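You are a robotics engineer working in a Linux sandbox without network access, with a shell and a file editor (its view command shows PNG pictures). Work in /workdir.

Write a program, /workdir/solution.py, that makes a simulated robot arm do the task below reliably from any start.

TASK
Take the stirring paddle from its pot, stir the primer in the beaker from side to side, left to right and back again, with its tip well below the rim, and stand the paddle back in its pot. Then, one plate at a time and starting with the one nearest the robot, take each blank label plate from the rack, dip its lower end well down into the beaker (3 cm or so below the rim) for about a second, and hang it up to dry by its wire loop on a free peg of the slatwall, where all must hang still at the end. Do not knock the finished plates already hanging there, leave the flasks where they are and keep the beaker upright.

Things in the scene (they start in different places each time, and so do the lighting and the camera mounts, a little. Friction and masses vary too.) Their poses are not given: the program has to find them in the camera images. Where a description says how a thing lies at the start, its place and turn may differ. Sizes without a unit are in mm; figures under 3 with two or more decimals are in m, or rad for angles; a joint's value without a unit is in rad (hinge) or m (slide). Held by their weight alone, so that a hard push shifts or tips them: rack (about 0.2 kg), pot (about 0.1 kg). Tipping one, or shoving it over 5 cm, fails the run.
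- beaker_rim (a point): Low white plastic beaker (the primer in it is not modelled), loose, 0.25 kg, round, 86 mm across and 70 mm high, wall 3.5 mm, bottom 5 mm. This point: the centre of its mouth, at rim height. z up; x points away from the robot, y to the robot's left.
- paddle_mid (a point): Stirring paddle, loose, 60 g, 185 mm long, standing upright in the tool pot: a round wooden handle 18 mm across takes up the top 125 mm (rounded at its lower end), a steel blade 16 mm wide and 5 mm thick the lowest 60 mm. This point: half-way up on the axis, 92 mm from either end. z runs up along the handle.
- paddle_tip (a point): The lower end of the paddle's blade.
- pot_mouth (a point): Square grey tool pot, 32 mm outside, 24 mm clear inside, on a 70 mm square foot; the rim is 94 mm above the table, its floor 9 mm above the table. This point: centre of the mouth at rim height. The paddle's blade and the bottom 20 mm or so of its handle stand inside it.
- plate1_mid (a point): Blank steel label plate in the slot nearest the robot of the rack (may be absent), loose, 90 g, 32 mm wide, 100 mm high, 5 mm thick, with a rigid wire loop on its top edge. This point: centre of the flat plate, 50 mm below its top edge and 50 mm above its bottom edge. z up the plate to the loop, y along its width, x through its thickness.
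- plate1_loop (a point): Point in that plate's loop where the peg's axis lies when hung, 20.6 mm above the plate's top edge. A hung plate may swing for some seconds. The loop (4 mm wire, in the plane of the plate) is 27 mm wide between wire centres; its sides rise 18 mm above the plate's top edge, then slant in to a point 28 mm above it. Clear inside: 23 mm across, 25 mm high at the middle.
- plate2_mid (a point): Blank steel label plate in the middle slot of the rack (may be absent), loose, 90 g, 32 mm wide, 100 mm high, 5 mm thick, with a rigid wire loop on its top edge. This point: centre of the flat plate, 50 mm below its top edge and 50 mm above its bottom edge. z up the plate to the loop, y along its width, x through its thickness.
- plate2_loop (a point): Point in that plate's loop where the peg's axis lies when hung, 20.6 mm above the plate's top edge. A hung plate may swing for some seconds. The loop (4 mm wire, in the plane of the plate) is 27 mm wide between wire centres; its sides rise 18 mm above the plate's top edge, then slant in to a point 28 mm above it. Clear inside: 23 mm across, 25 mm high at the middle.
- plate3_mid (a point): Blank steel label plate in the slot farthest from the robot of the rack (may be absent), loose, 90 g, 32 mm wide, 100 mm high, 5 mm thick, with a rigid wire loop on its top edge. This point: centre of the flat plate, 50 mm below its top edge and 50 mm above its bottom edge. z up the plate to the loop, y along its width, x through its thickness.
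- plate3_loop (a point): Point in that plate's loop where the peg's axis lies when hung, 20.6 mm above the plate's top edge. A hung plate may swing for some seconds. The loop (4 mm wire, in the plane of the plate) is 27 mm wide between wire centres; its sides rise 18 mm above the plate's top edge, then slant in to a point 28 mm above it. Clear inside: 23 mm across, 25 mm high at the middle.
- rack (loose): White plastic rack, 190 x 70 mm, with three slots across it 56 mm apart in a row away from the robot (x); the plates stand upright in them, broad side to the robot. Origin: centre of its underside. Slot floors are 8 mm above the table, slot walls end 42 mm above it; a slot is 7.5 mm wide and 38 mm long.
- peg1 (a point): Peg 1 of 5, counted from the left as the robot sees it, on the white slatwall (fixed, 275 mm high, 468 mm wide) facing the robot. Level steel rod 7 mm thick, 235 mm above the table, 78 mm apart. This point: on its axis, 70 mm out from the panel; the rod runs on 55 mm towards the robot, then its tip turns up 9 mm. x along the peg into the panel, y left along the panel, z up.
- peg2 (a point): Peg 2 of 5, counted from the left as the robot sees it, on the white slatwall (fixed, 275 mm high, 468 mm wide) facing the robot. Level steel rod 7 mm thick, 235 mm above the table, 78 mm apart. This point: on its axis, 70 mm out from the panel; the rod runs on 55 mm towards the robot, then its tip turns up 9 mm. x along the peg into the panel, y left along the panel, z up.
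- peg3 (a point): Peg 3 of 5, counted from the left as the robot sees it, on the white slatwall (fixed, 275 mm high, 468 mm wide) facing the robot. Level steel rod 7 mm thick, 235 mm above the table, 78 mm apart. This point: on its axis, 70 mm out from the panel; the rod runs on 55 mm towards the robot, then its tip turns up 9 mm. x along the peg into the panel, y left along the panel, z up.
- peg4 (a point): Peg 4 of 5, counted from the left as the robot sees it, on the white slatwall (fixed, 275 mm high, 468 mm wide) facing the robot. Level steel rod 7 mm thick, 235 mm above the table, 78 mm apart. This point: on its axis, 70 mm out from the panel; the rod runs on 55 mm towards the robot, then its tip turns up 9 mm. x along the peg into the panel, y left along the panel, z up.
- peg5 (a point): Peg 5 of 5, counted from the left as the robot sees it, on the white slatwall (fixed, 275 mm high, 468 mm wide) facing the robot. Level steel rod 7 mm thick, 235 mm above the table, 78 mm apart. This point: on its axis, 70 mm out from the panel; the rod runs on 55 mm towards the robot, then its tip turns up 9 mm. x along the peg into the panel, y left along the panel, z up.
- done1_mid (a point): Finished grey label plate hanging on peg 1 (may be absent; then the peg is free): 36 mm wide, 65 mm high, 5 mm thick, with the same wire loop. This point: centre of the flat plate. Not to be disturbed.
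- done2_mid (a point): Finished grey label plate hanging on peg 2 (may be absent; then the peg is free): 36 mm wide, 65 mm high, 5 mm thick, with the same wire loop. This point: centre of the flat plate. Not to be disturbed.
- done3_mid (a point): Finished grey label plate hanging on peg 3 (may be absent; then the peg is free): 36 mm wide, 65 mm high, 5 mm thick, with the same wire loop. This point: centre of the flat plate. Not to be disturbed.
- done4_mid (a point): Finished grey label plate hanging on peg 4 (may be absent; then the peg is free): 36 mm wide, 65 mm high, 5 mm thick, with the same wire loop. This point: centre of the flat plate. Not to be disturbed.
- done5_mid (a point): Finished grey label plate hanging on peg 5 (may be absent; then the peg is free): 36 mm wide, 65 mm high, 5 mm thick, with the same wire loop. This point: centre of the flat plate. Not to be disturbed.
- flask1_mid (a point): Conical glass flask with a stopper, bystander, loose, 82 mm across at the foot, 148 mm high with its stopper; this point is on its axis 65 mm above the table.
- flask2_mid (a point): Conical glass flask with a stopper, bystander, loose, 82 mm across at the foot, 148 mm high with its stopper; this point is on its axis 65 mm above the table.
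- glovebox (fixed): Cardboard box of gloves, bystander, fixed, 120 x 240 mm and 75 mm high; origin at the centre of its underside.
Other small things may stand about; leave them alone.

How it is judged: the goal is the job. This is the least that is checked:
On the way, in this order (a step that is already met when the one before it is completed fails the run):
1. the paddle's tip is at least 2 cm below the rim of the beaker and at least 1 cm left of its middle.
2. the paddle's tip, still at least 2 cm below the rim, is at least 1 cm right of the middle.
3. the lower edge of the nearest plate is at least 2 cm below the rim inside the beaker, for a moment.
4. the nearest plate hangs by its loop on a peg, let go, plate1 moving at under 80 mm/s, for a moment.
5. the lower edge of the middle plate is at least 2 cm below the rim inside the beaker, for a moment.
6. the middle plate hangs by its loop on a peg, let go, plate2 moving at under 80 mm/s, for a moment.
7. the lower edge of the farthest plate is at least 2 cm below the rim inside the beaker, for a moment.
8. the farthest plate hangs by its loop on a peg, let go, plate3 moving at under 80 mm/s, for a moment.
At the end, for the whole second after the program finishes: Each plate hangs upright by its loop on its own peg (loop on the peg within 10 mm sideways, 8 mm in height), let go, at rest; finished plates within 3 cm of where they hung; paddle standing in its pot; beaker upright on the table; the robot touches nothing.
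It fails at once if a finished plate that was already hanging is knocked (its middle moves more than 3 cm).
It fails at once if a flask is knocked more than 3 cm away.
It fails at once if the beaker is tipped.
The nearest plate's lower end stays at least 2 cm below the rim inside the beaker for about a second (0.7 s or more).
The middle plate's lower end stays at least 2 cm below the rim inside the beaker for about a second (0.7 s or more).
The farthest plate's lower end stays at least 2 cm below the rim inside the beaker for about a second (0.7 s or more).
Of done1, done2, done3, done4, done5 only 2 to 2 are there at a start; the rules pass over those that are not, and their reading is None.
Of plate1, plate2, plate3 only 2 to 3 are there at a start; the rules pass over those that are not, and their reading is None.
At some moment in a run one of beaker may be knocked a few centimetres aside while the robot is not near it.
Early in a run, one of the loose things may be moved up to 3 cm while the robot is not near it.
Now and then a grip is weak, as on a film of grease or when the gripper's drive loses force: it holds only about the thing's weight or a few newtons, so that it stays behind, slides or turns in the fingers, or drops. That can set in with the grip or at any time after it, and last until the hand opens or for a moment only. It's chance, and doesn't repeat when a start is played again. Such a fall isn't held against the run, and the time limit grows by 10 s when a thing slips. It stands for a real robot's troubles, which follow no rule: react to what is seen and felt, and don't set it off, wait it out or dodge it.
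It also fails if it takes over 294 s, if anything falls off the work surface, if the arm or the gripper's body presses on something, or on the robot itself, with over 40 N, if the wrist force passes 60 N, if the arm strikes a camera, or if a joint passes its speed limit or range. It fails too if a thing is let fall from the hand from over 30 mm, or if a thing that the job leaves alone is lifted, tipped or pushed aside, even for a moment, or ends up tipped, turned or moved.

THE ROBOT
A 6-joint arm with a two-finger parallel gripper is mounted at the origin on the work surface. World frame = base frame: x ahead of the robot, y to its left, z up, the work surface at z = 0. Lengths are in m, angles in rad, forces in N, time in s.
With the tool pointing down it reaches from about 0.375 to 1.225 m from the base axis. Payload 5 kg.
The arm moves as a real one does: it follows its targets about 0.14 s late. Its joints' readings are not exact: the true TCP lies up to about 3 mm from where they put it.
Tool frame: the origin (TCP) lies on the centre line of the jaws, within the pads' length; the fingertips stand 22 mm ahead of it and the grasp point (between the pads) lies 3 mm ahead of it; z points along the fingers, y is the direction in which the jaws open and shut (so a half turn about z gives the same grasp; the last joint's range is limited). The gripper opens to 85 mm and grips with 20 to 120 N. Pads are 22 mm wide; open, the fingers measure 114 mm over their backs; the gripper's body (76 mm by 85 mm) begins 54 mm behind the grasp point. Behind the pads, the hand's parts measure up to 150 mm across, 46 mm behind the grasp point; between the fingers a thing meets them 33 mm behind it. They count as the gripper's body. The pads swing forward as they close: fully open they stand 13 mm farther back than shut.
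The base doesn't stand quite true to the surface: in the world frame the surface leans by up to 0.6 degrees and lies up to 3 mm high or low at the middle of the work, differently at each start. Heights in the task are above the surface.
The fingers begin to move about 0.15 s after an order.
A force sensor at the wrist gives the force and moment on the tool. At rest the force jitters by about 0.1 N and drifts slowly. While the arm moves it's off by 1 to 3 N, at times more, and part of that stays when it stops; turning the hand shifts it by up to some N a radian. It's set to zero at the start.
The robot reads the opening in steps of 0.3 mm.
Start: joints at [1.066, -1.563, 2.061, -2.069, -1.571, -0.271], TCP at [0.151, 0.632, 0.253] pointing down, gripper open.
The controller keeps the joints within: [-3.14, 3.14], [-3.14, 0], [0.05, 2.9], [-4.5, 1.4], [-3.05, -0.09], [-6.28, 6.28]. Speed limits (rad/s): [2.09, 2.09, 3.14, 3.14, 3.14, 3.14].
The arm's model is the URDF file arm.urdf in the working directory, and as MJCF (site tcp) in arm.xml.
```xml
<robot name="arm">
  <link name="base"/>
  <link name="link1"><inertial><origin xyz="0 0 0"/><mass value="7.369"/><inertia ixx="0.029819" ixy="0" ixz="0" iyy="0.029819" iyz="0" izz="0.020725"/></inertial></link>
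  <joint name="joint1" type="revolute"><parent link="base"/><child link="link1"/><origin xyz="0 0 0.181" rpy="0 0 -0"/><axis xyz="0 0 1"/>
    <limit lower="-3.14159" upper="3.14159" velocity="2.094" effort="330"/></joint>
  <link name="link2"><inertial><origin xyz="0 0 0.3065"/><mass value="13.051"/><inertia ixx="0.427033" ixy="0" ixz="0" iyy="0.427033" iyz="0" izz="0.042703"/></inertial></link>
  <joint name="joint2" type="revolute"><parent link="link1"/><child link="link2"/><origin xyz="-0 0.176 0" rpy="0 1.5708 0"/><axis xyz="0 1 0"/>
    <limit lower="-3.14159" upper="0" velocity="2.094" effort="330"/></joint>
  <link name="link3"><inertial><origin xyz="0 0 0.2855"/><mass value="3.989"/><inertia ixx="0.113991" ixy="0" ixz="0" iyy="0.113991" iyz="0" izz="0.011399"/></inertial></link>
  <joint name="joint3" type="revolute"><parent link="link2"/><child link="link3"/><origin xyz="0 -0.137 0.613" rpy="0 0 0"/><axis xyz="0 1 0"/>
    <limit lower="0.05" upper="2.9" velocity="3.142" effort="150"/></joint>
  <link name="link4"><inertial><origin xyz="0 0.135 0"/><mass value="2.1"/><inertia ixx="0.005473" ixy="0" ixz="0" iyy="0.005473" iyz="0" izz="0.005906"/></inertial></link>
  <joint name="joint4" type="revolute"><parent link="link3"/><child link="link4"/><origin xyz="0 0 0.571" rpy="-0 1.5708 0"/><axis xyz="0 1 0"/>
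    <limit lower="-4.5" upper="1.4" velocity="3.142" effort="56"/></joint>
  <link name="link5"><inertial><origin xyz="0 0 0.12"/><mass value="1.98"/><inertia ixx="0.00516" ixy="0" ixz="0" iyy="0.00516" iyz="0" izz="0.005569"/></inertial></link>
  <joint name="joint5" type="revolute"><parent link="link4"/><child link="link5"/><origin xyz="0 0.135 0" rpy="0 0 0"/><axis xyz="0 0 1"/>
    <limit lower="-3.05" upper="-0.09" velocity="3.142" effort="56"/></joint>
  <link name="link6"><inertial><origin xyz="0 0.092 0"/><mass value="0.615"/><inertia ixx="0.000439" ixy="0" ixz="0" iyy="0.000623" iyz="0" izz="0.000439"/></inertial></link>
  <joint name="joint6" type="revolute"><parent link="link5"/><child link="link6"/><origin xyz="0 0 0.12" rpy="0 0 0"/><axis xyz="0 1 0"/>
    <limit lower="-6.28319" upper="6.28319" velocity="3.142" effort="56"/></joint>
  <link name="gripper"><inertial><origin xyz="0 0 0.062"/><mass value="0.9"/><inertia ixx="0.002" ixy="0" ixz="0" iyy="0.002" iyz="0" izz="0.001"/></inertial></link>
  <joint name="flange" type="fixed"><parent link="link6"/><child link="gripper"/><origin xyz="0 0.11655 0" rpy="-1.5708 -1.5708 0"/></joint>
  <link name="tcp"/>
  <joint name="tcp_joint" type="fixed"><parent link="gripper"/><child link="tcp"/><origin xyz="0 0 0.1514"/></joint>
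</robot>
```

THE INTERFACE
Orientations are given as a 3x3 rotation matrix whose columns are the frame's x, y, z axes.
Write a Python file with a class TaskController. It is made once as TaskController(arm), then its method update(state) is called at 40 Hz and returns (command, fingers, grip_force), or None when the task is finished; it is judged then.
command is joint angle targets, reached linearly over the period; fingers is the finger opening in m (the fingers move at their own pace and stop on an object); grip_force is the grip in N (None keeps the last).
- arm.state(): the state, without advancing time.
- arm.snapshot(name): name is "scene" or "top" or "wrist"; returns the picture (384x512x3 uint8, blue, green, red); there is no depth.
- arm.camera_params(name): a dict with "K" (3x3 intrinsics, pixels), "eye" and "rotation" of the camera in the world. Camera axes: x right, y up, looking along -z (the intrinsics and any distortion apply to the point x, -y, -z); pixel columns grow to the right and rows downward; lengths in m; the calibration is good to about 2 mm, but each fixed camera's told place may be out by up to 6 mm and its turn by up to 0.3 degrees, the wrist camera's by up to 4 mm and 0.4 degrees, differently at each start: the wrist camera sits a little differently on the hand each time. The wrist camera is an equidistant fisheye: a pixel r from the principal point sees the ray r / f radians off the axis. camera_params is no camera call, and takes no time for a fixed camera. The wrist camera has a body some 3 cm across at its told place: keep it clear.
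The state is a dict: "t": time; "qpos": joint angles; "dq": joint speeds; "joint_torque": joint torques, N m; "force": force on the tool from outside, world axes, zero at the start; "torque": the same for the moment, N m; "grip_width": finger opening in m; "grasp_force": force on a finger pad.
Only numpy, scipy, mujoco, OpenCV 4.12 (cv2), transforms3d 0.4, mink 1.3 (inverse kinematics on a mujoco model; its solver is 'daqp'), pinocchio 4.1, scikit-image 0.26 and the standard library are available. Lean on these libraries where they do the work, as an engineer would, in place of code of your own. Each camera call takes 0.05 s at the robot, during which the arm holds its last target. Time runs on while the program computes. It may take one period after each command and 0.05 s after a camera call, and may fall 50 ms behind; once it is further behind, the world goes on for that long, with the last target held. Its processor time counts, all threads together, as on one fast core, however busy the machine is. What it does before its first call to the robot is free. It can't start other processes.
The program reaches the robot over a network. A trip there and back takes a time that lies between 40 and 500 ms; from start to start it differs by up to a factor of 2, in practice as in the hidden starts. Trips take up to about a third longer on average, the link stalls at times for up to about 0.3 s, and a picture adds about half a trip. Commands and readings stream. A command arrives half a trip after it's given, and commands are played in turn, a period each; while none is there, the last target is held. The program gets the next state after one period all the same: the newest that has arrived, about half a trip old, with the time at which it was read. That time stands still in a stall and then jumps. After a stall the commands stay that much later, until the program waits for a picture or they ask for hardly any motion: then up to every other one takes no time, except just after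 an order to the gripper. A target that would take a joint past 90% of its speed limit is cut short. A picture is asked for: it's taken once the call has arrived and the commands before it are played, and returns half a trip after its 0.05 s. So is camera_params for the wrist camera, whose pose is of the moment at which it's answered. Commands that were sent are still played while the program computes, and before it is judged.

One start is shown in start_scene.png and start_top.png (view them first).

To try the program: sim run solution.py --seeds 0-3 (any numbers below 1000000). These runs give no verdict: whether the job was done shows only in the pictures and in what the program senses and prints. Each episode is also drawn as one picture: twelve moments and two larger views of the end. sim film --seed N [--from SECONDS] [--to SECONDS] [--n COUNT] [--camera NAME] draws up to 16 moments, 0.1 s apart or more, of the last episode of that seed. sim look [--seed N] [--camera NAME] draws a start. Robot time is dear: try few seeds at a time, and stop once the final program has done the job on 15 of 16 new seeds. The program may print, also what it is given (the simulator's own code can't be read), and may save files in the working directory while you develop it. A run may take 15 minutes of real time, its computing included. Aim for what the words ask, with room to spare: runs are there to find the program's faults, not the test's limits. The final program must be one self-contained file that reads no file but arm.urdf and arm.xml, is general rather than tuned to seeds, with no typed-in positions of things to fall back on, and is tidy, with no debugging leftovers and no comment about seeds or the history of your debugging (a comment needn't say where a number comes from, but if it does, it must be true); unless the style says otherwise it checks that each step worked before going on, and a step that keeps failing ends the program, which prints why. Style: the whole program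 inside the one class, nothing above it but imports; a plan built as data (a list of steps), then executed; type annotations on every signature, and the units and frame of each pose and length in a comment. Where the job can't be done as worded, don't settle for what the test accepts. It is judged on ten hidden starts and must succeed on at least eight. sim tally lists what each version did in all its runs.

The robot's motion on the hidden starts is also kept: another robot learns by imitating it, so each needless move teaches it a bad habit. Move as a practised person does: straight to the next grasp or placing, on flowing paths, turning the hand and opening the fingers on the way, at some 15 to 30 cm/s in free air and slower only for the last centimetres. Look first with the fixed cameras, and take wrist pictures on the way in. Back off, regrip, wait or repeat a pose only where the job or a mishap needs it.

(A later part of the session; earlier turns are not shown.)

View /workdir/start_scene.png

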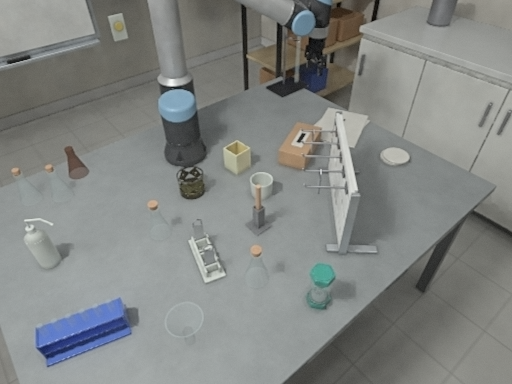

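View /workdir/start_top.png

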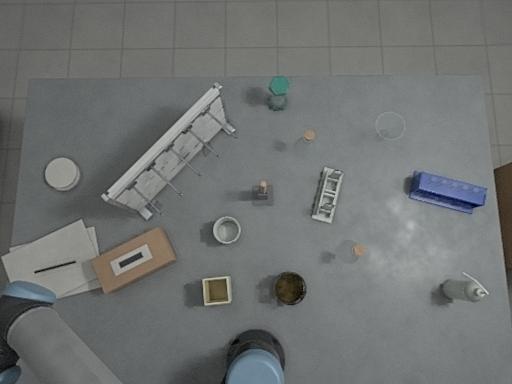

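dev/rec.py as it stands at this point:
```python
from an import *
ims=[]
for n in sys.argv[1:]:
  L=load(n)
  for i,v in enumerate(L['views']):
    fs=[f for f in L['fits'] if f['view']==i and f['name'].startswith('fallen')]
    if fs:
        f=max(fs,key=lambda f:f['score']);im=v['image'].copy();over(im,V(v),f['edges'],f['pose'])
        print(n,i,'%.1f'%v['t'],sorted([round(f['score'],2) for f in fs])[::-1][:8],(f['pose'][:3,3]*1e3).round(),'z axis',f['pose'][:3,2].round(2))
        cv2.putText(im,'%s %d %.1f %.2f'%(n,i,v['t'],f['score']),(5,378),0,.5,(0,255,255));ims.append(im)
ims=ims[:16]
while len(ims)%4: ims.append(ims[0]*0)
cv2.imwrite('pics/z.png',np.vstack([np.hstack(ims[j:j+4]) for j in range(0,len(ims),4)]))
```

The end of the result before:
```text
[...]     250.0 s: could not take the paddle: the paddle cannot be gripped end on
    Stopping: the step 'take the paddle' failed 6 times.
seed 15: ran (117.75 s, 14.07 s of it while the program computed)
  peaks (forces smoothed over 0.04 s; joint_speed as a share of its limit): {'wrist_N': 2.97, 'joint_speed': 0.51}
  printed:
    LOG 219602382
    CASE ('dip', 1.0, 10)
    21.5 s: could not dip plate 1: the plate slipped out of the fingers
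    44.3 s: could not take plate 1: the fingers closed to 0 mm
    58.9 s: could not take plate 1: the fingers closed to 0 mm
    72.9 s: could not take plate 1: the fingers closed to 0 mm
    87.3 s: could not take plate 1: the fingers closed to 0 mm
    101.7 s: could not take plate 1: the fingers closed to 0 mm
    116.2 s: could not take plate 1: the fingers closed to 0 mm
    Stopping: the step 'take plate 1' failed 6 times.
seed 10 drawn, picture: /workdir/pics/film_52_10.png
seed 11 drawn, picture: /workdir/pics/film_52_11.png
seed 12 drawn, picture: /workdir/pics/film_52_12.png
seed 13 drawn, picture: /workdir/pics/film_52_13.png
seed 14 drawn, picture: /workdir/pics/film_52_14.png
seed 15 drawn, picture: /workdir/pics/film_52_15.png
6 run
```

```bash
cd /workdir; sed -i 's/  L=load(n)/  n,_,m=n.partition(":");L=load(n);k0=len(ims)/; s/    if fs:/    if fs and len(ims)-k0<int(m or 99):/' dev/rec.py; python dev/rec.py 219519772:2 219519780:5 219519950:2 219602382:4 219592580:3;cp pics/z.png pics/z1.png; python dev/rec.py 219519673:8 219592580:8
```

View /workdir/pics/z1.png

View /workdir/pics/z.png

```text
219519772 6 14.6 [0.9, 0.85, 0.85, 0.85, 0.85, 0.85, 0.84, 0.84] [412.  20.  14.] z axis [0.73 0.31 0.61]
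219519772 7 17.0 [0.9, 0.83, 0.83, 0.83, 0.82, 0.82, 0.82, 0.82] [409.  24.  17.] z axis [0.75 0.27 0.6 ]
219519780 9 26.4 [0.47, 0.43, 0.39, 0.33, 0.29, 0.28, 0.27, 0.27] [645. 338.  -1.] z axis [ 0.61 -0.79  0.  ]
219519780 10 29.5 [0.48, 0.48, 0.48, 0.44, 0.44, 0.44, 0.41, 0.39] [781. 141.  -1.] z axis [ 0.82  0.57 -0.  ]
219519780 11 34.9 [0.42] [778. 140.  -1.] z axis [ 0.8  0.6 -0. ]
219519950 9 26.7 [0.65, 0.48, 0.45, 0.39, 0.35, 0.35, 0.34, 0.32] [546. 204.  -1.] z axis [0.32 0.95 0.  ]
219519950 10 31.8 [0.73] [545. 206.  -1.] z axis [0.32 0.95 0.01]
219602382 8 22.7 [0.29, 0.28, 0.27, 0.26, 0.26, 0.22, 0.22, 0.22] [ 622. -440.    3.] z axis [-0.99  0.16 -0.  ]
219602382 9 25.2 [0.27, 0.27, 0.27, 0.26, 0.26, 0.25, 0.25, 0.24] [ 597. -434.    3.] z axis [-0.99  0.16  0.  ]
219602382 10 28.5 [0.31, 0.31, 0.28, 0.28, 0.26, 0.25, 0.24, 0.22] [ 536. -159.    3.] z axis [-0.57  0.82  0.  ]
219602382 11 31.9 [0.74, 0.49, 0.31, 0.31, 0.29, 0.29, 0.27, 0.25] [ 544. -539.    3.] z axis [-0.36 -0.93 -0.  ]
219592580 6 14.8 [0.83, 0.76, 0.71, 0.7, 0.69, 0.69, 0.67, 0.67] [423.   9.   9.] z axis [ 0.24 -0.76  0.61]
219592580 7 18.7 [0.13] [424.   9.   9.] z axis [ 0.22 -0.76  0.61]
219592580 8 21.0 [0.84, 0.77, 0.76, 0.76, 0.76, 0.75, 0.74, 0.74] [423.   7.  11.] z axis [ 0.27 -0.76  0.6 ]
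219519673 8 22.9 [0.59, 0.41, 0.41, 0.4, 0.37, 0.31, 0.31, 0.29] [ 482. -126.   -2.] z axis [-0.1   0.99  0.  ]
219519673 9 27.4 [0.62] [ 482. -126.   -4.] z axis [-0.11  0.99  0.01]
219519673 10 38.8 [0.54, 0.54, 0.41, 0.41, 0.41, 0.38, 0.38, 0.37] [ 460. -191.   -2.] z axis [-0.12  0.99  0.  ]
219519673 11 43.4 [0.75] [ 458. -194.   -1.] z axis [-0.11  0.99 -0.01]
219519673 12 56.8 [0.56, 0.51, 0.43, 0.35, 0.29, 0.27, 0.26, 0.25] [507.  28.   4.] z axis [-0.49  0.52  0.7 ]
219519673 13 61.1 [0.55] [504.  26.   4.] z axis [-0.48  0.53  0.69]
219519673 14 72.7 [0.47, 0.36, 0.33, 0.29, 0.26, 0.26, 0.26, 0.26] [483.  57.   3.] z axis [-0.16  0.32  0.93]
219519673 15 77.1 [0.56] [483.  57.   3.] z axis [-0.18  0.31  0.94]
219592580 6 14.8 [0.83, 0.76, 0.71, 0.7, 0.69, 0.69, 0.67, 0.67] [423.   9.   9.] z axis [ 0.24 -0.76  0.61]
219592580 7 18.7 [0.13] [424.   9.   9.] z axis [ 0.22 -0.76  0.61]
219592580 8 21.0 [0.84, 0.77, 0.76, 0.76, 0.76, 0.75, 0.74, 0.74] [423.   7.  11.] z axis [ 0.27 -0.76  0.6 ]
219592580 9 25.1 [-0.14] [422.   3.   6.] z axis [ 0.27 -0.72  0.64]
219592580 10 27.4 [0.84, 0.76, 0.76, 0.76, 0.76, 0.74, 0.73, 0.71] [427. -31.   9.] z axis [ 0.34 -0.72  0.61]
219592580 11 32.3 [0.45] [428. -29.  11.] z axis [ 0.31 -0.7   0.64]
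219592580 12 41.6 [0.83, 0.78, 0.78, 0.78, 0.77, 0.77, 0.76, 0.75] [402. -75.   7.] z axis [0.78 0.07 0.62]
219592580 13 45.5 [0.62] [401. -73.   8.] z axis [0.77 0.06 0.64]
```

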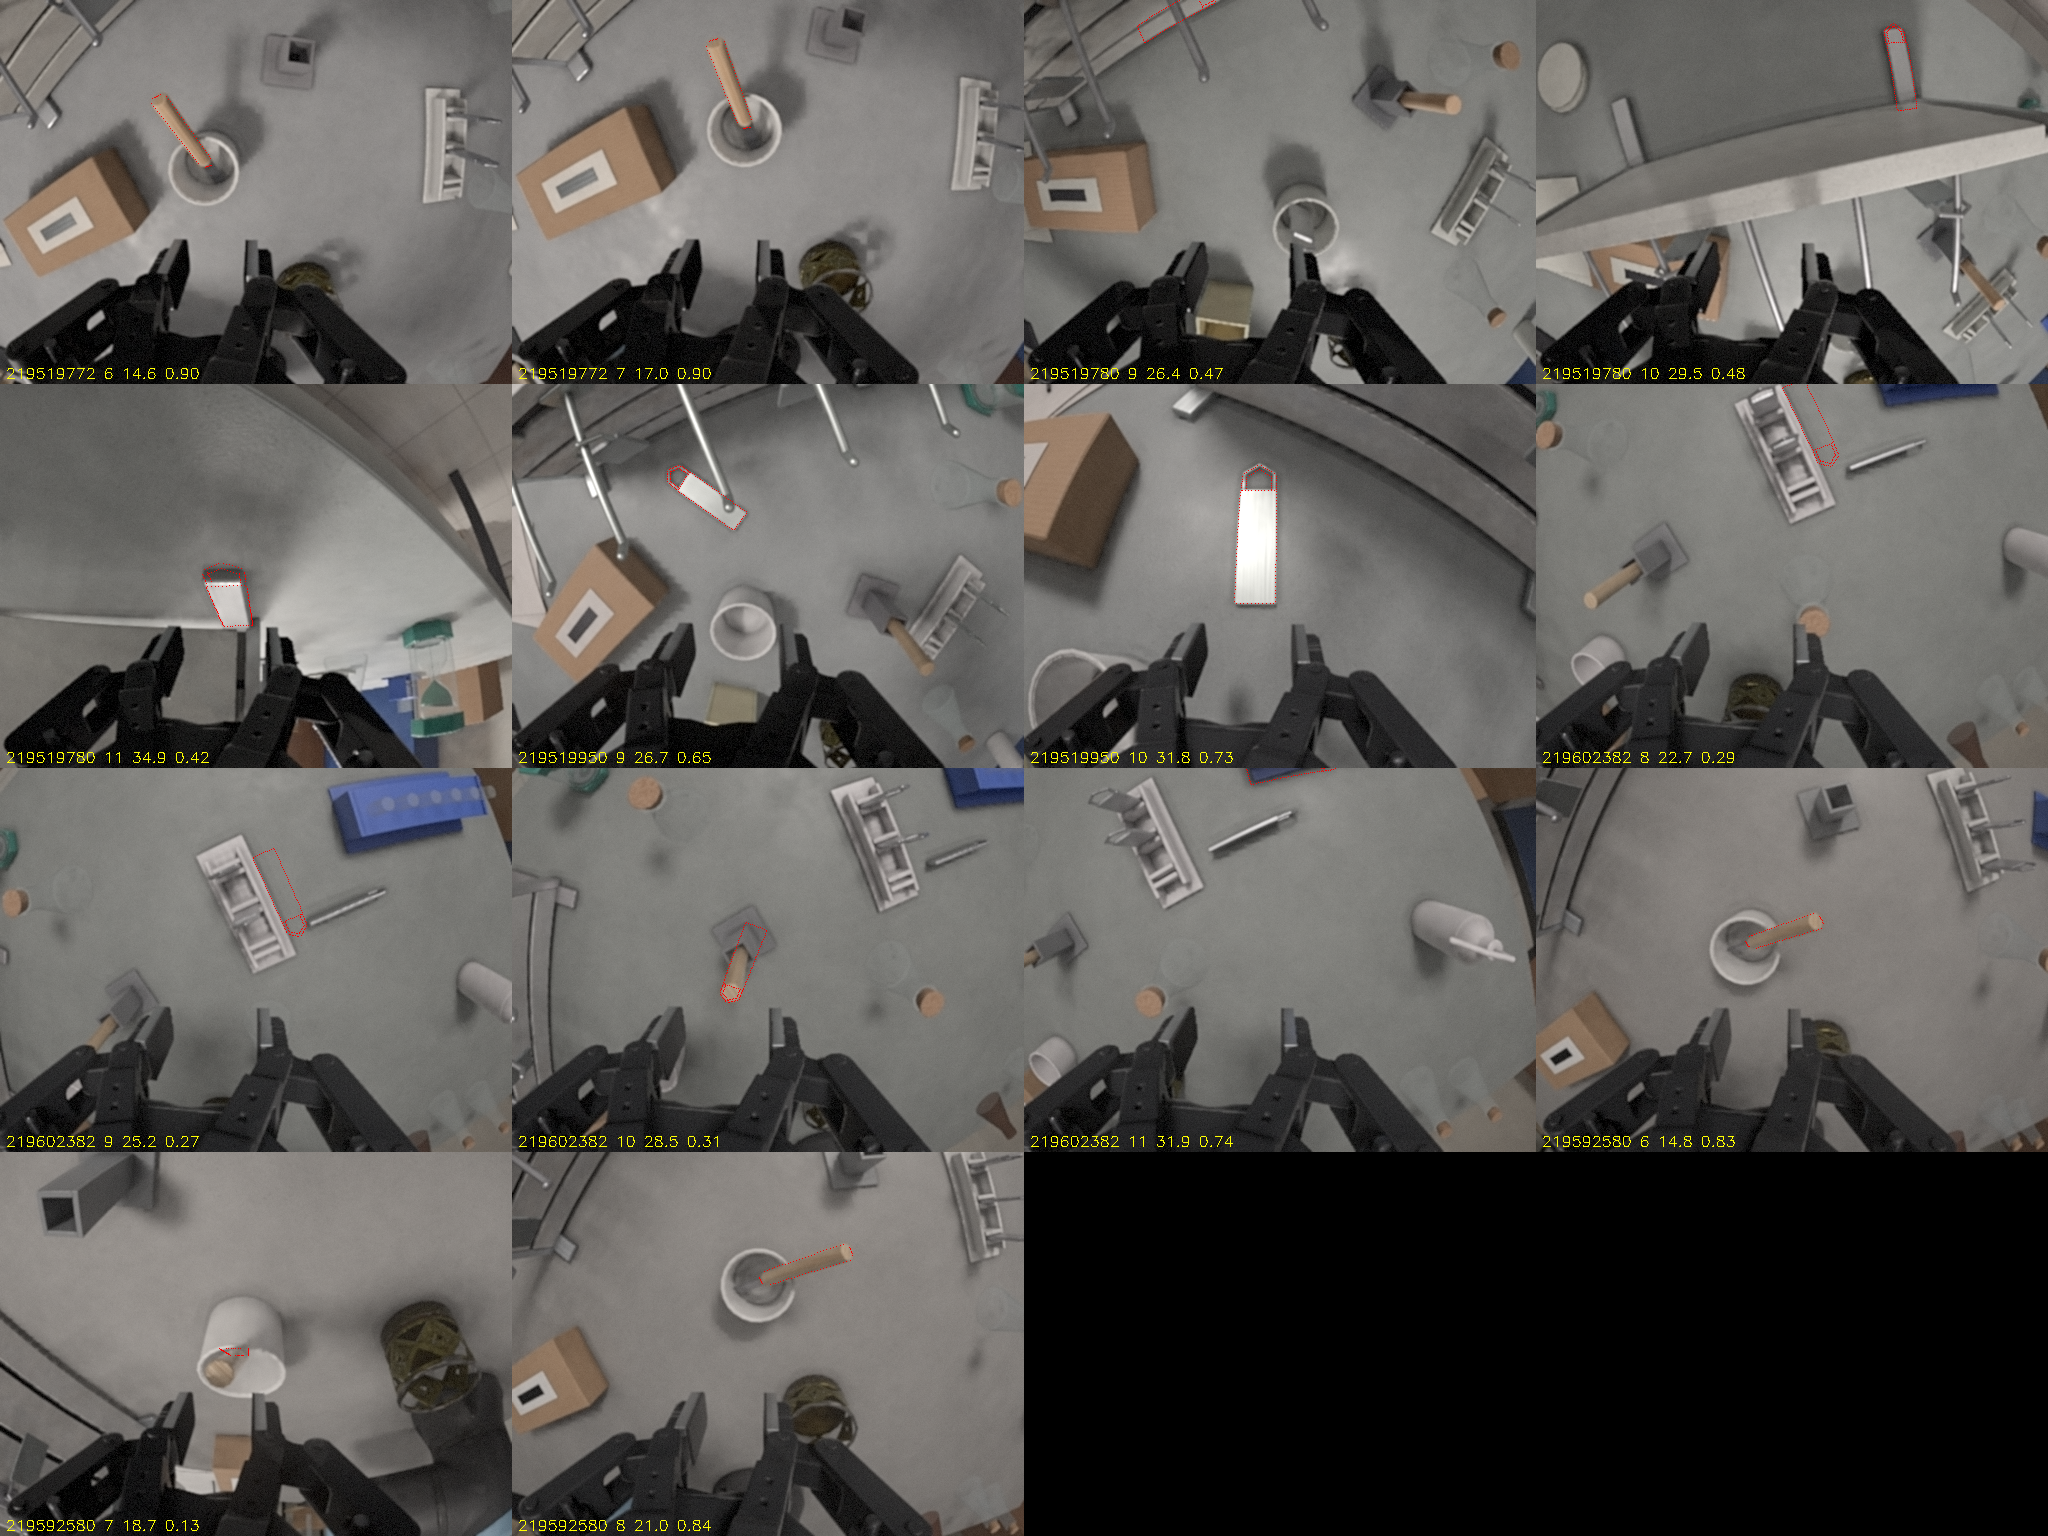

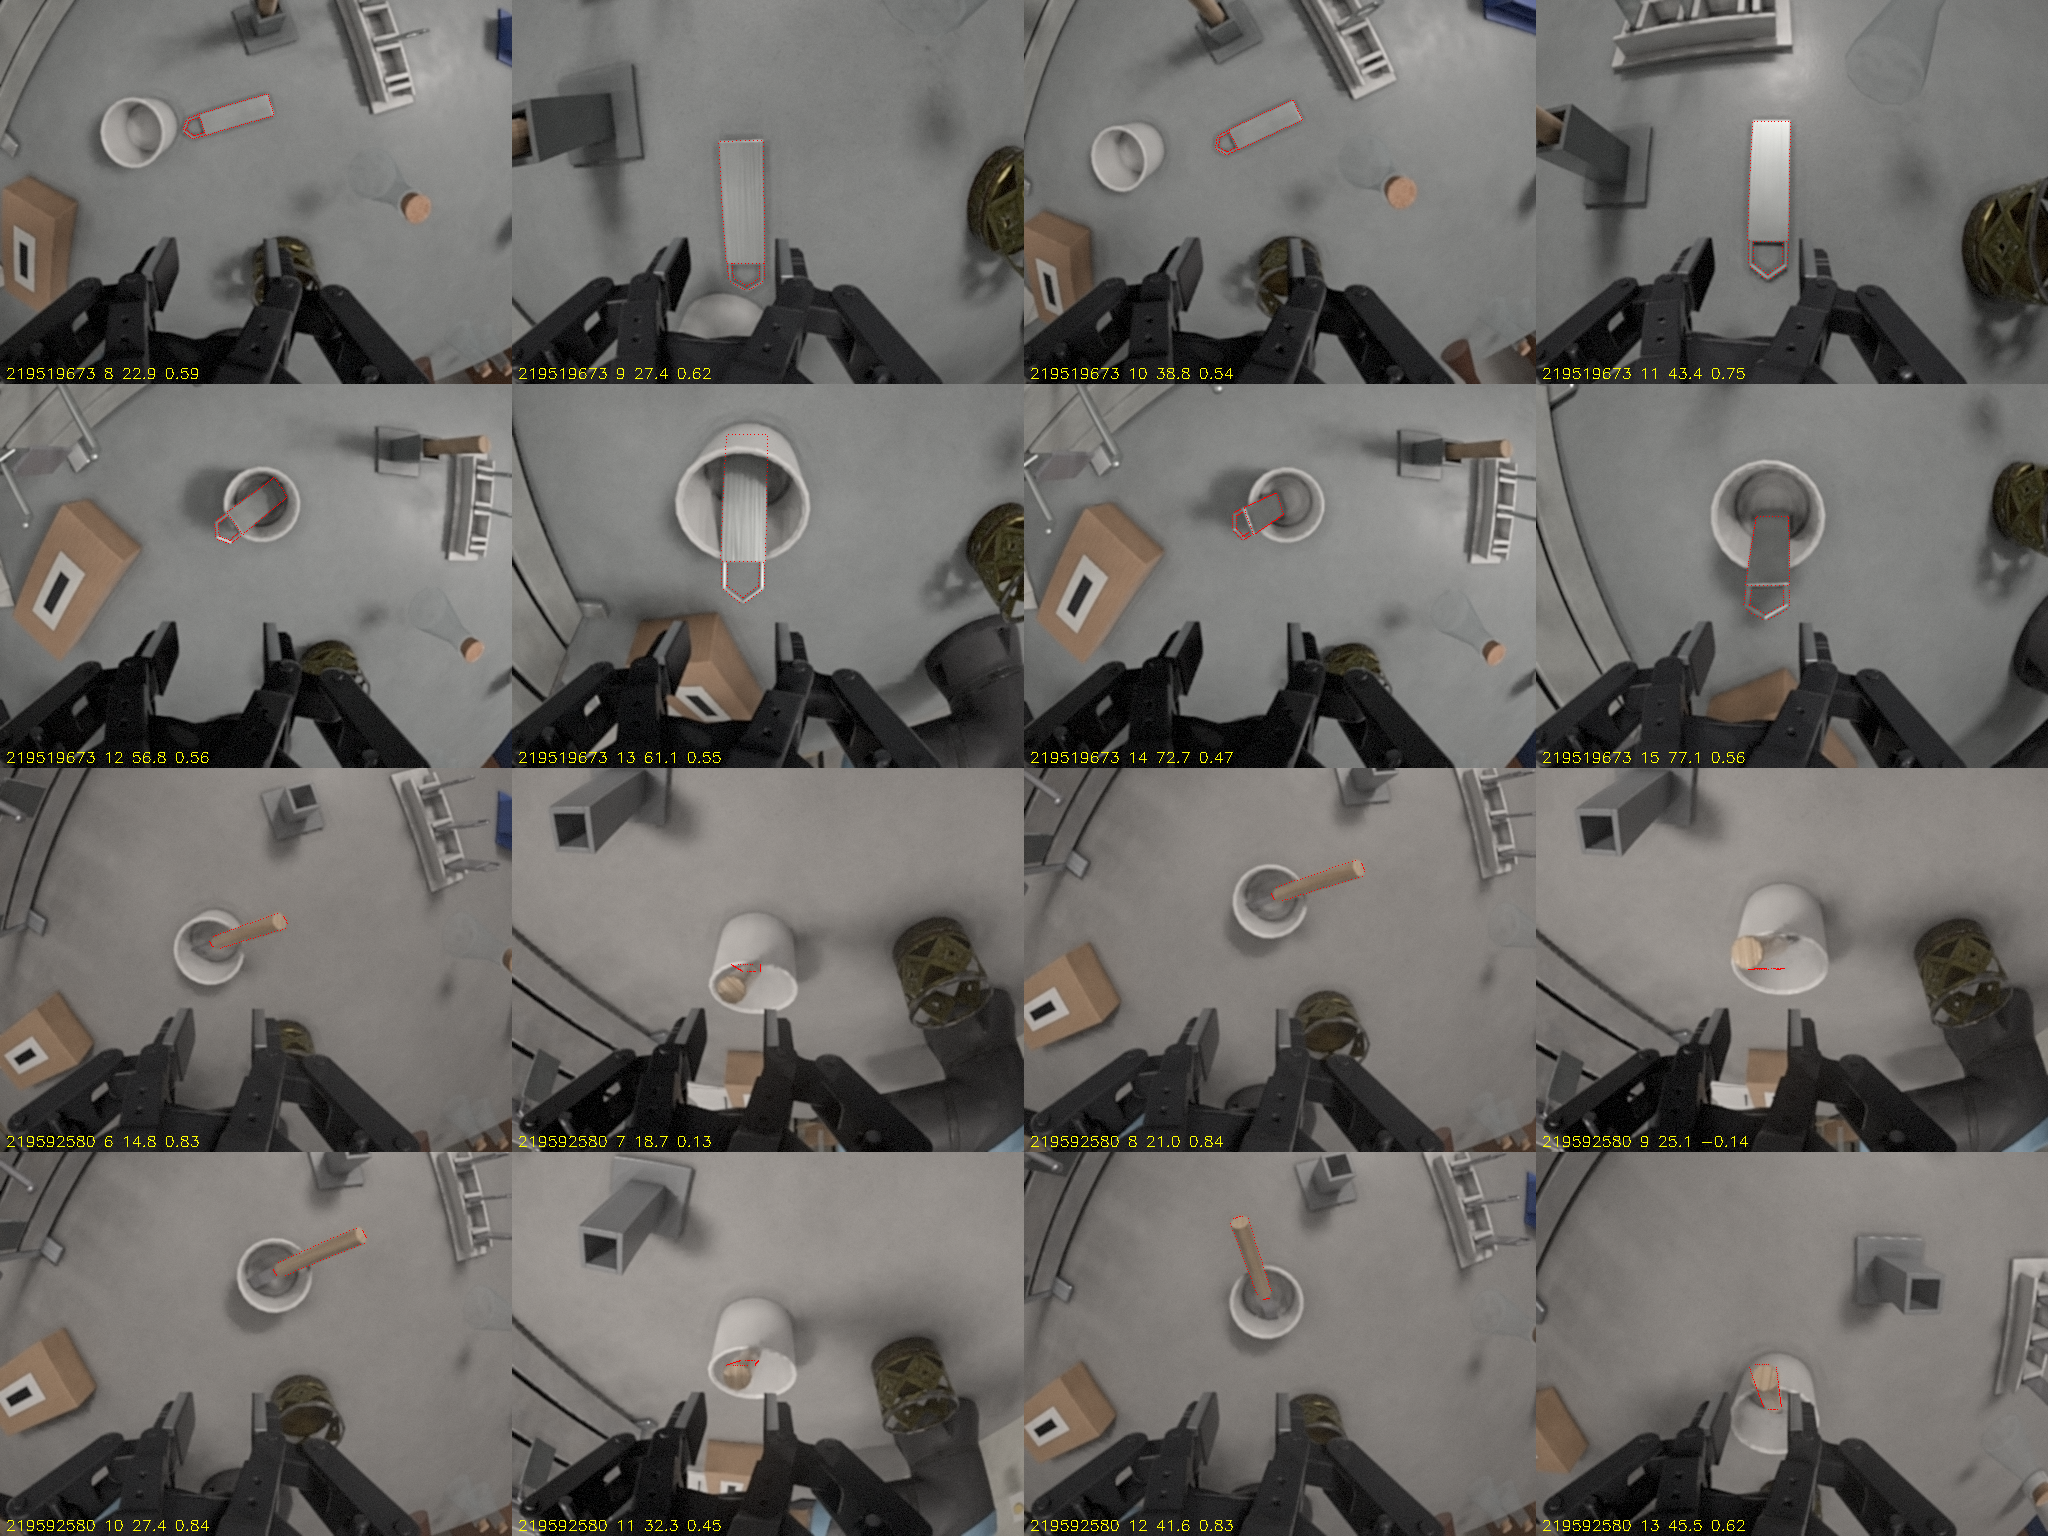

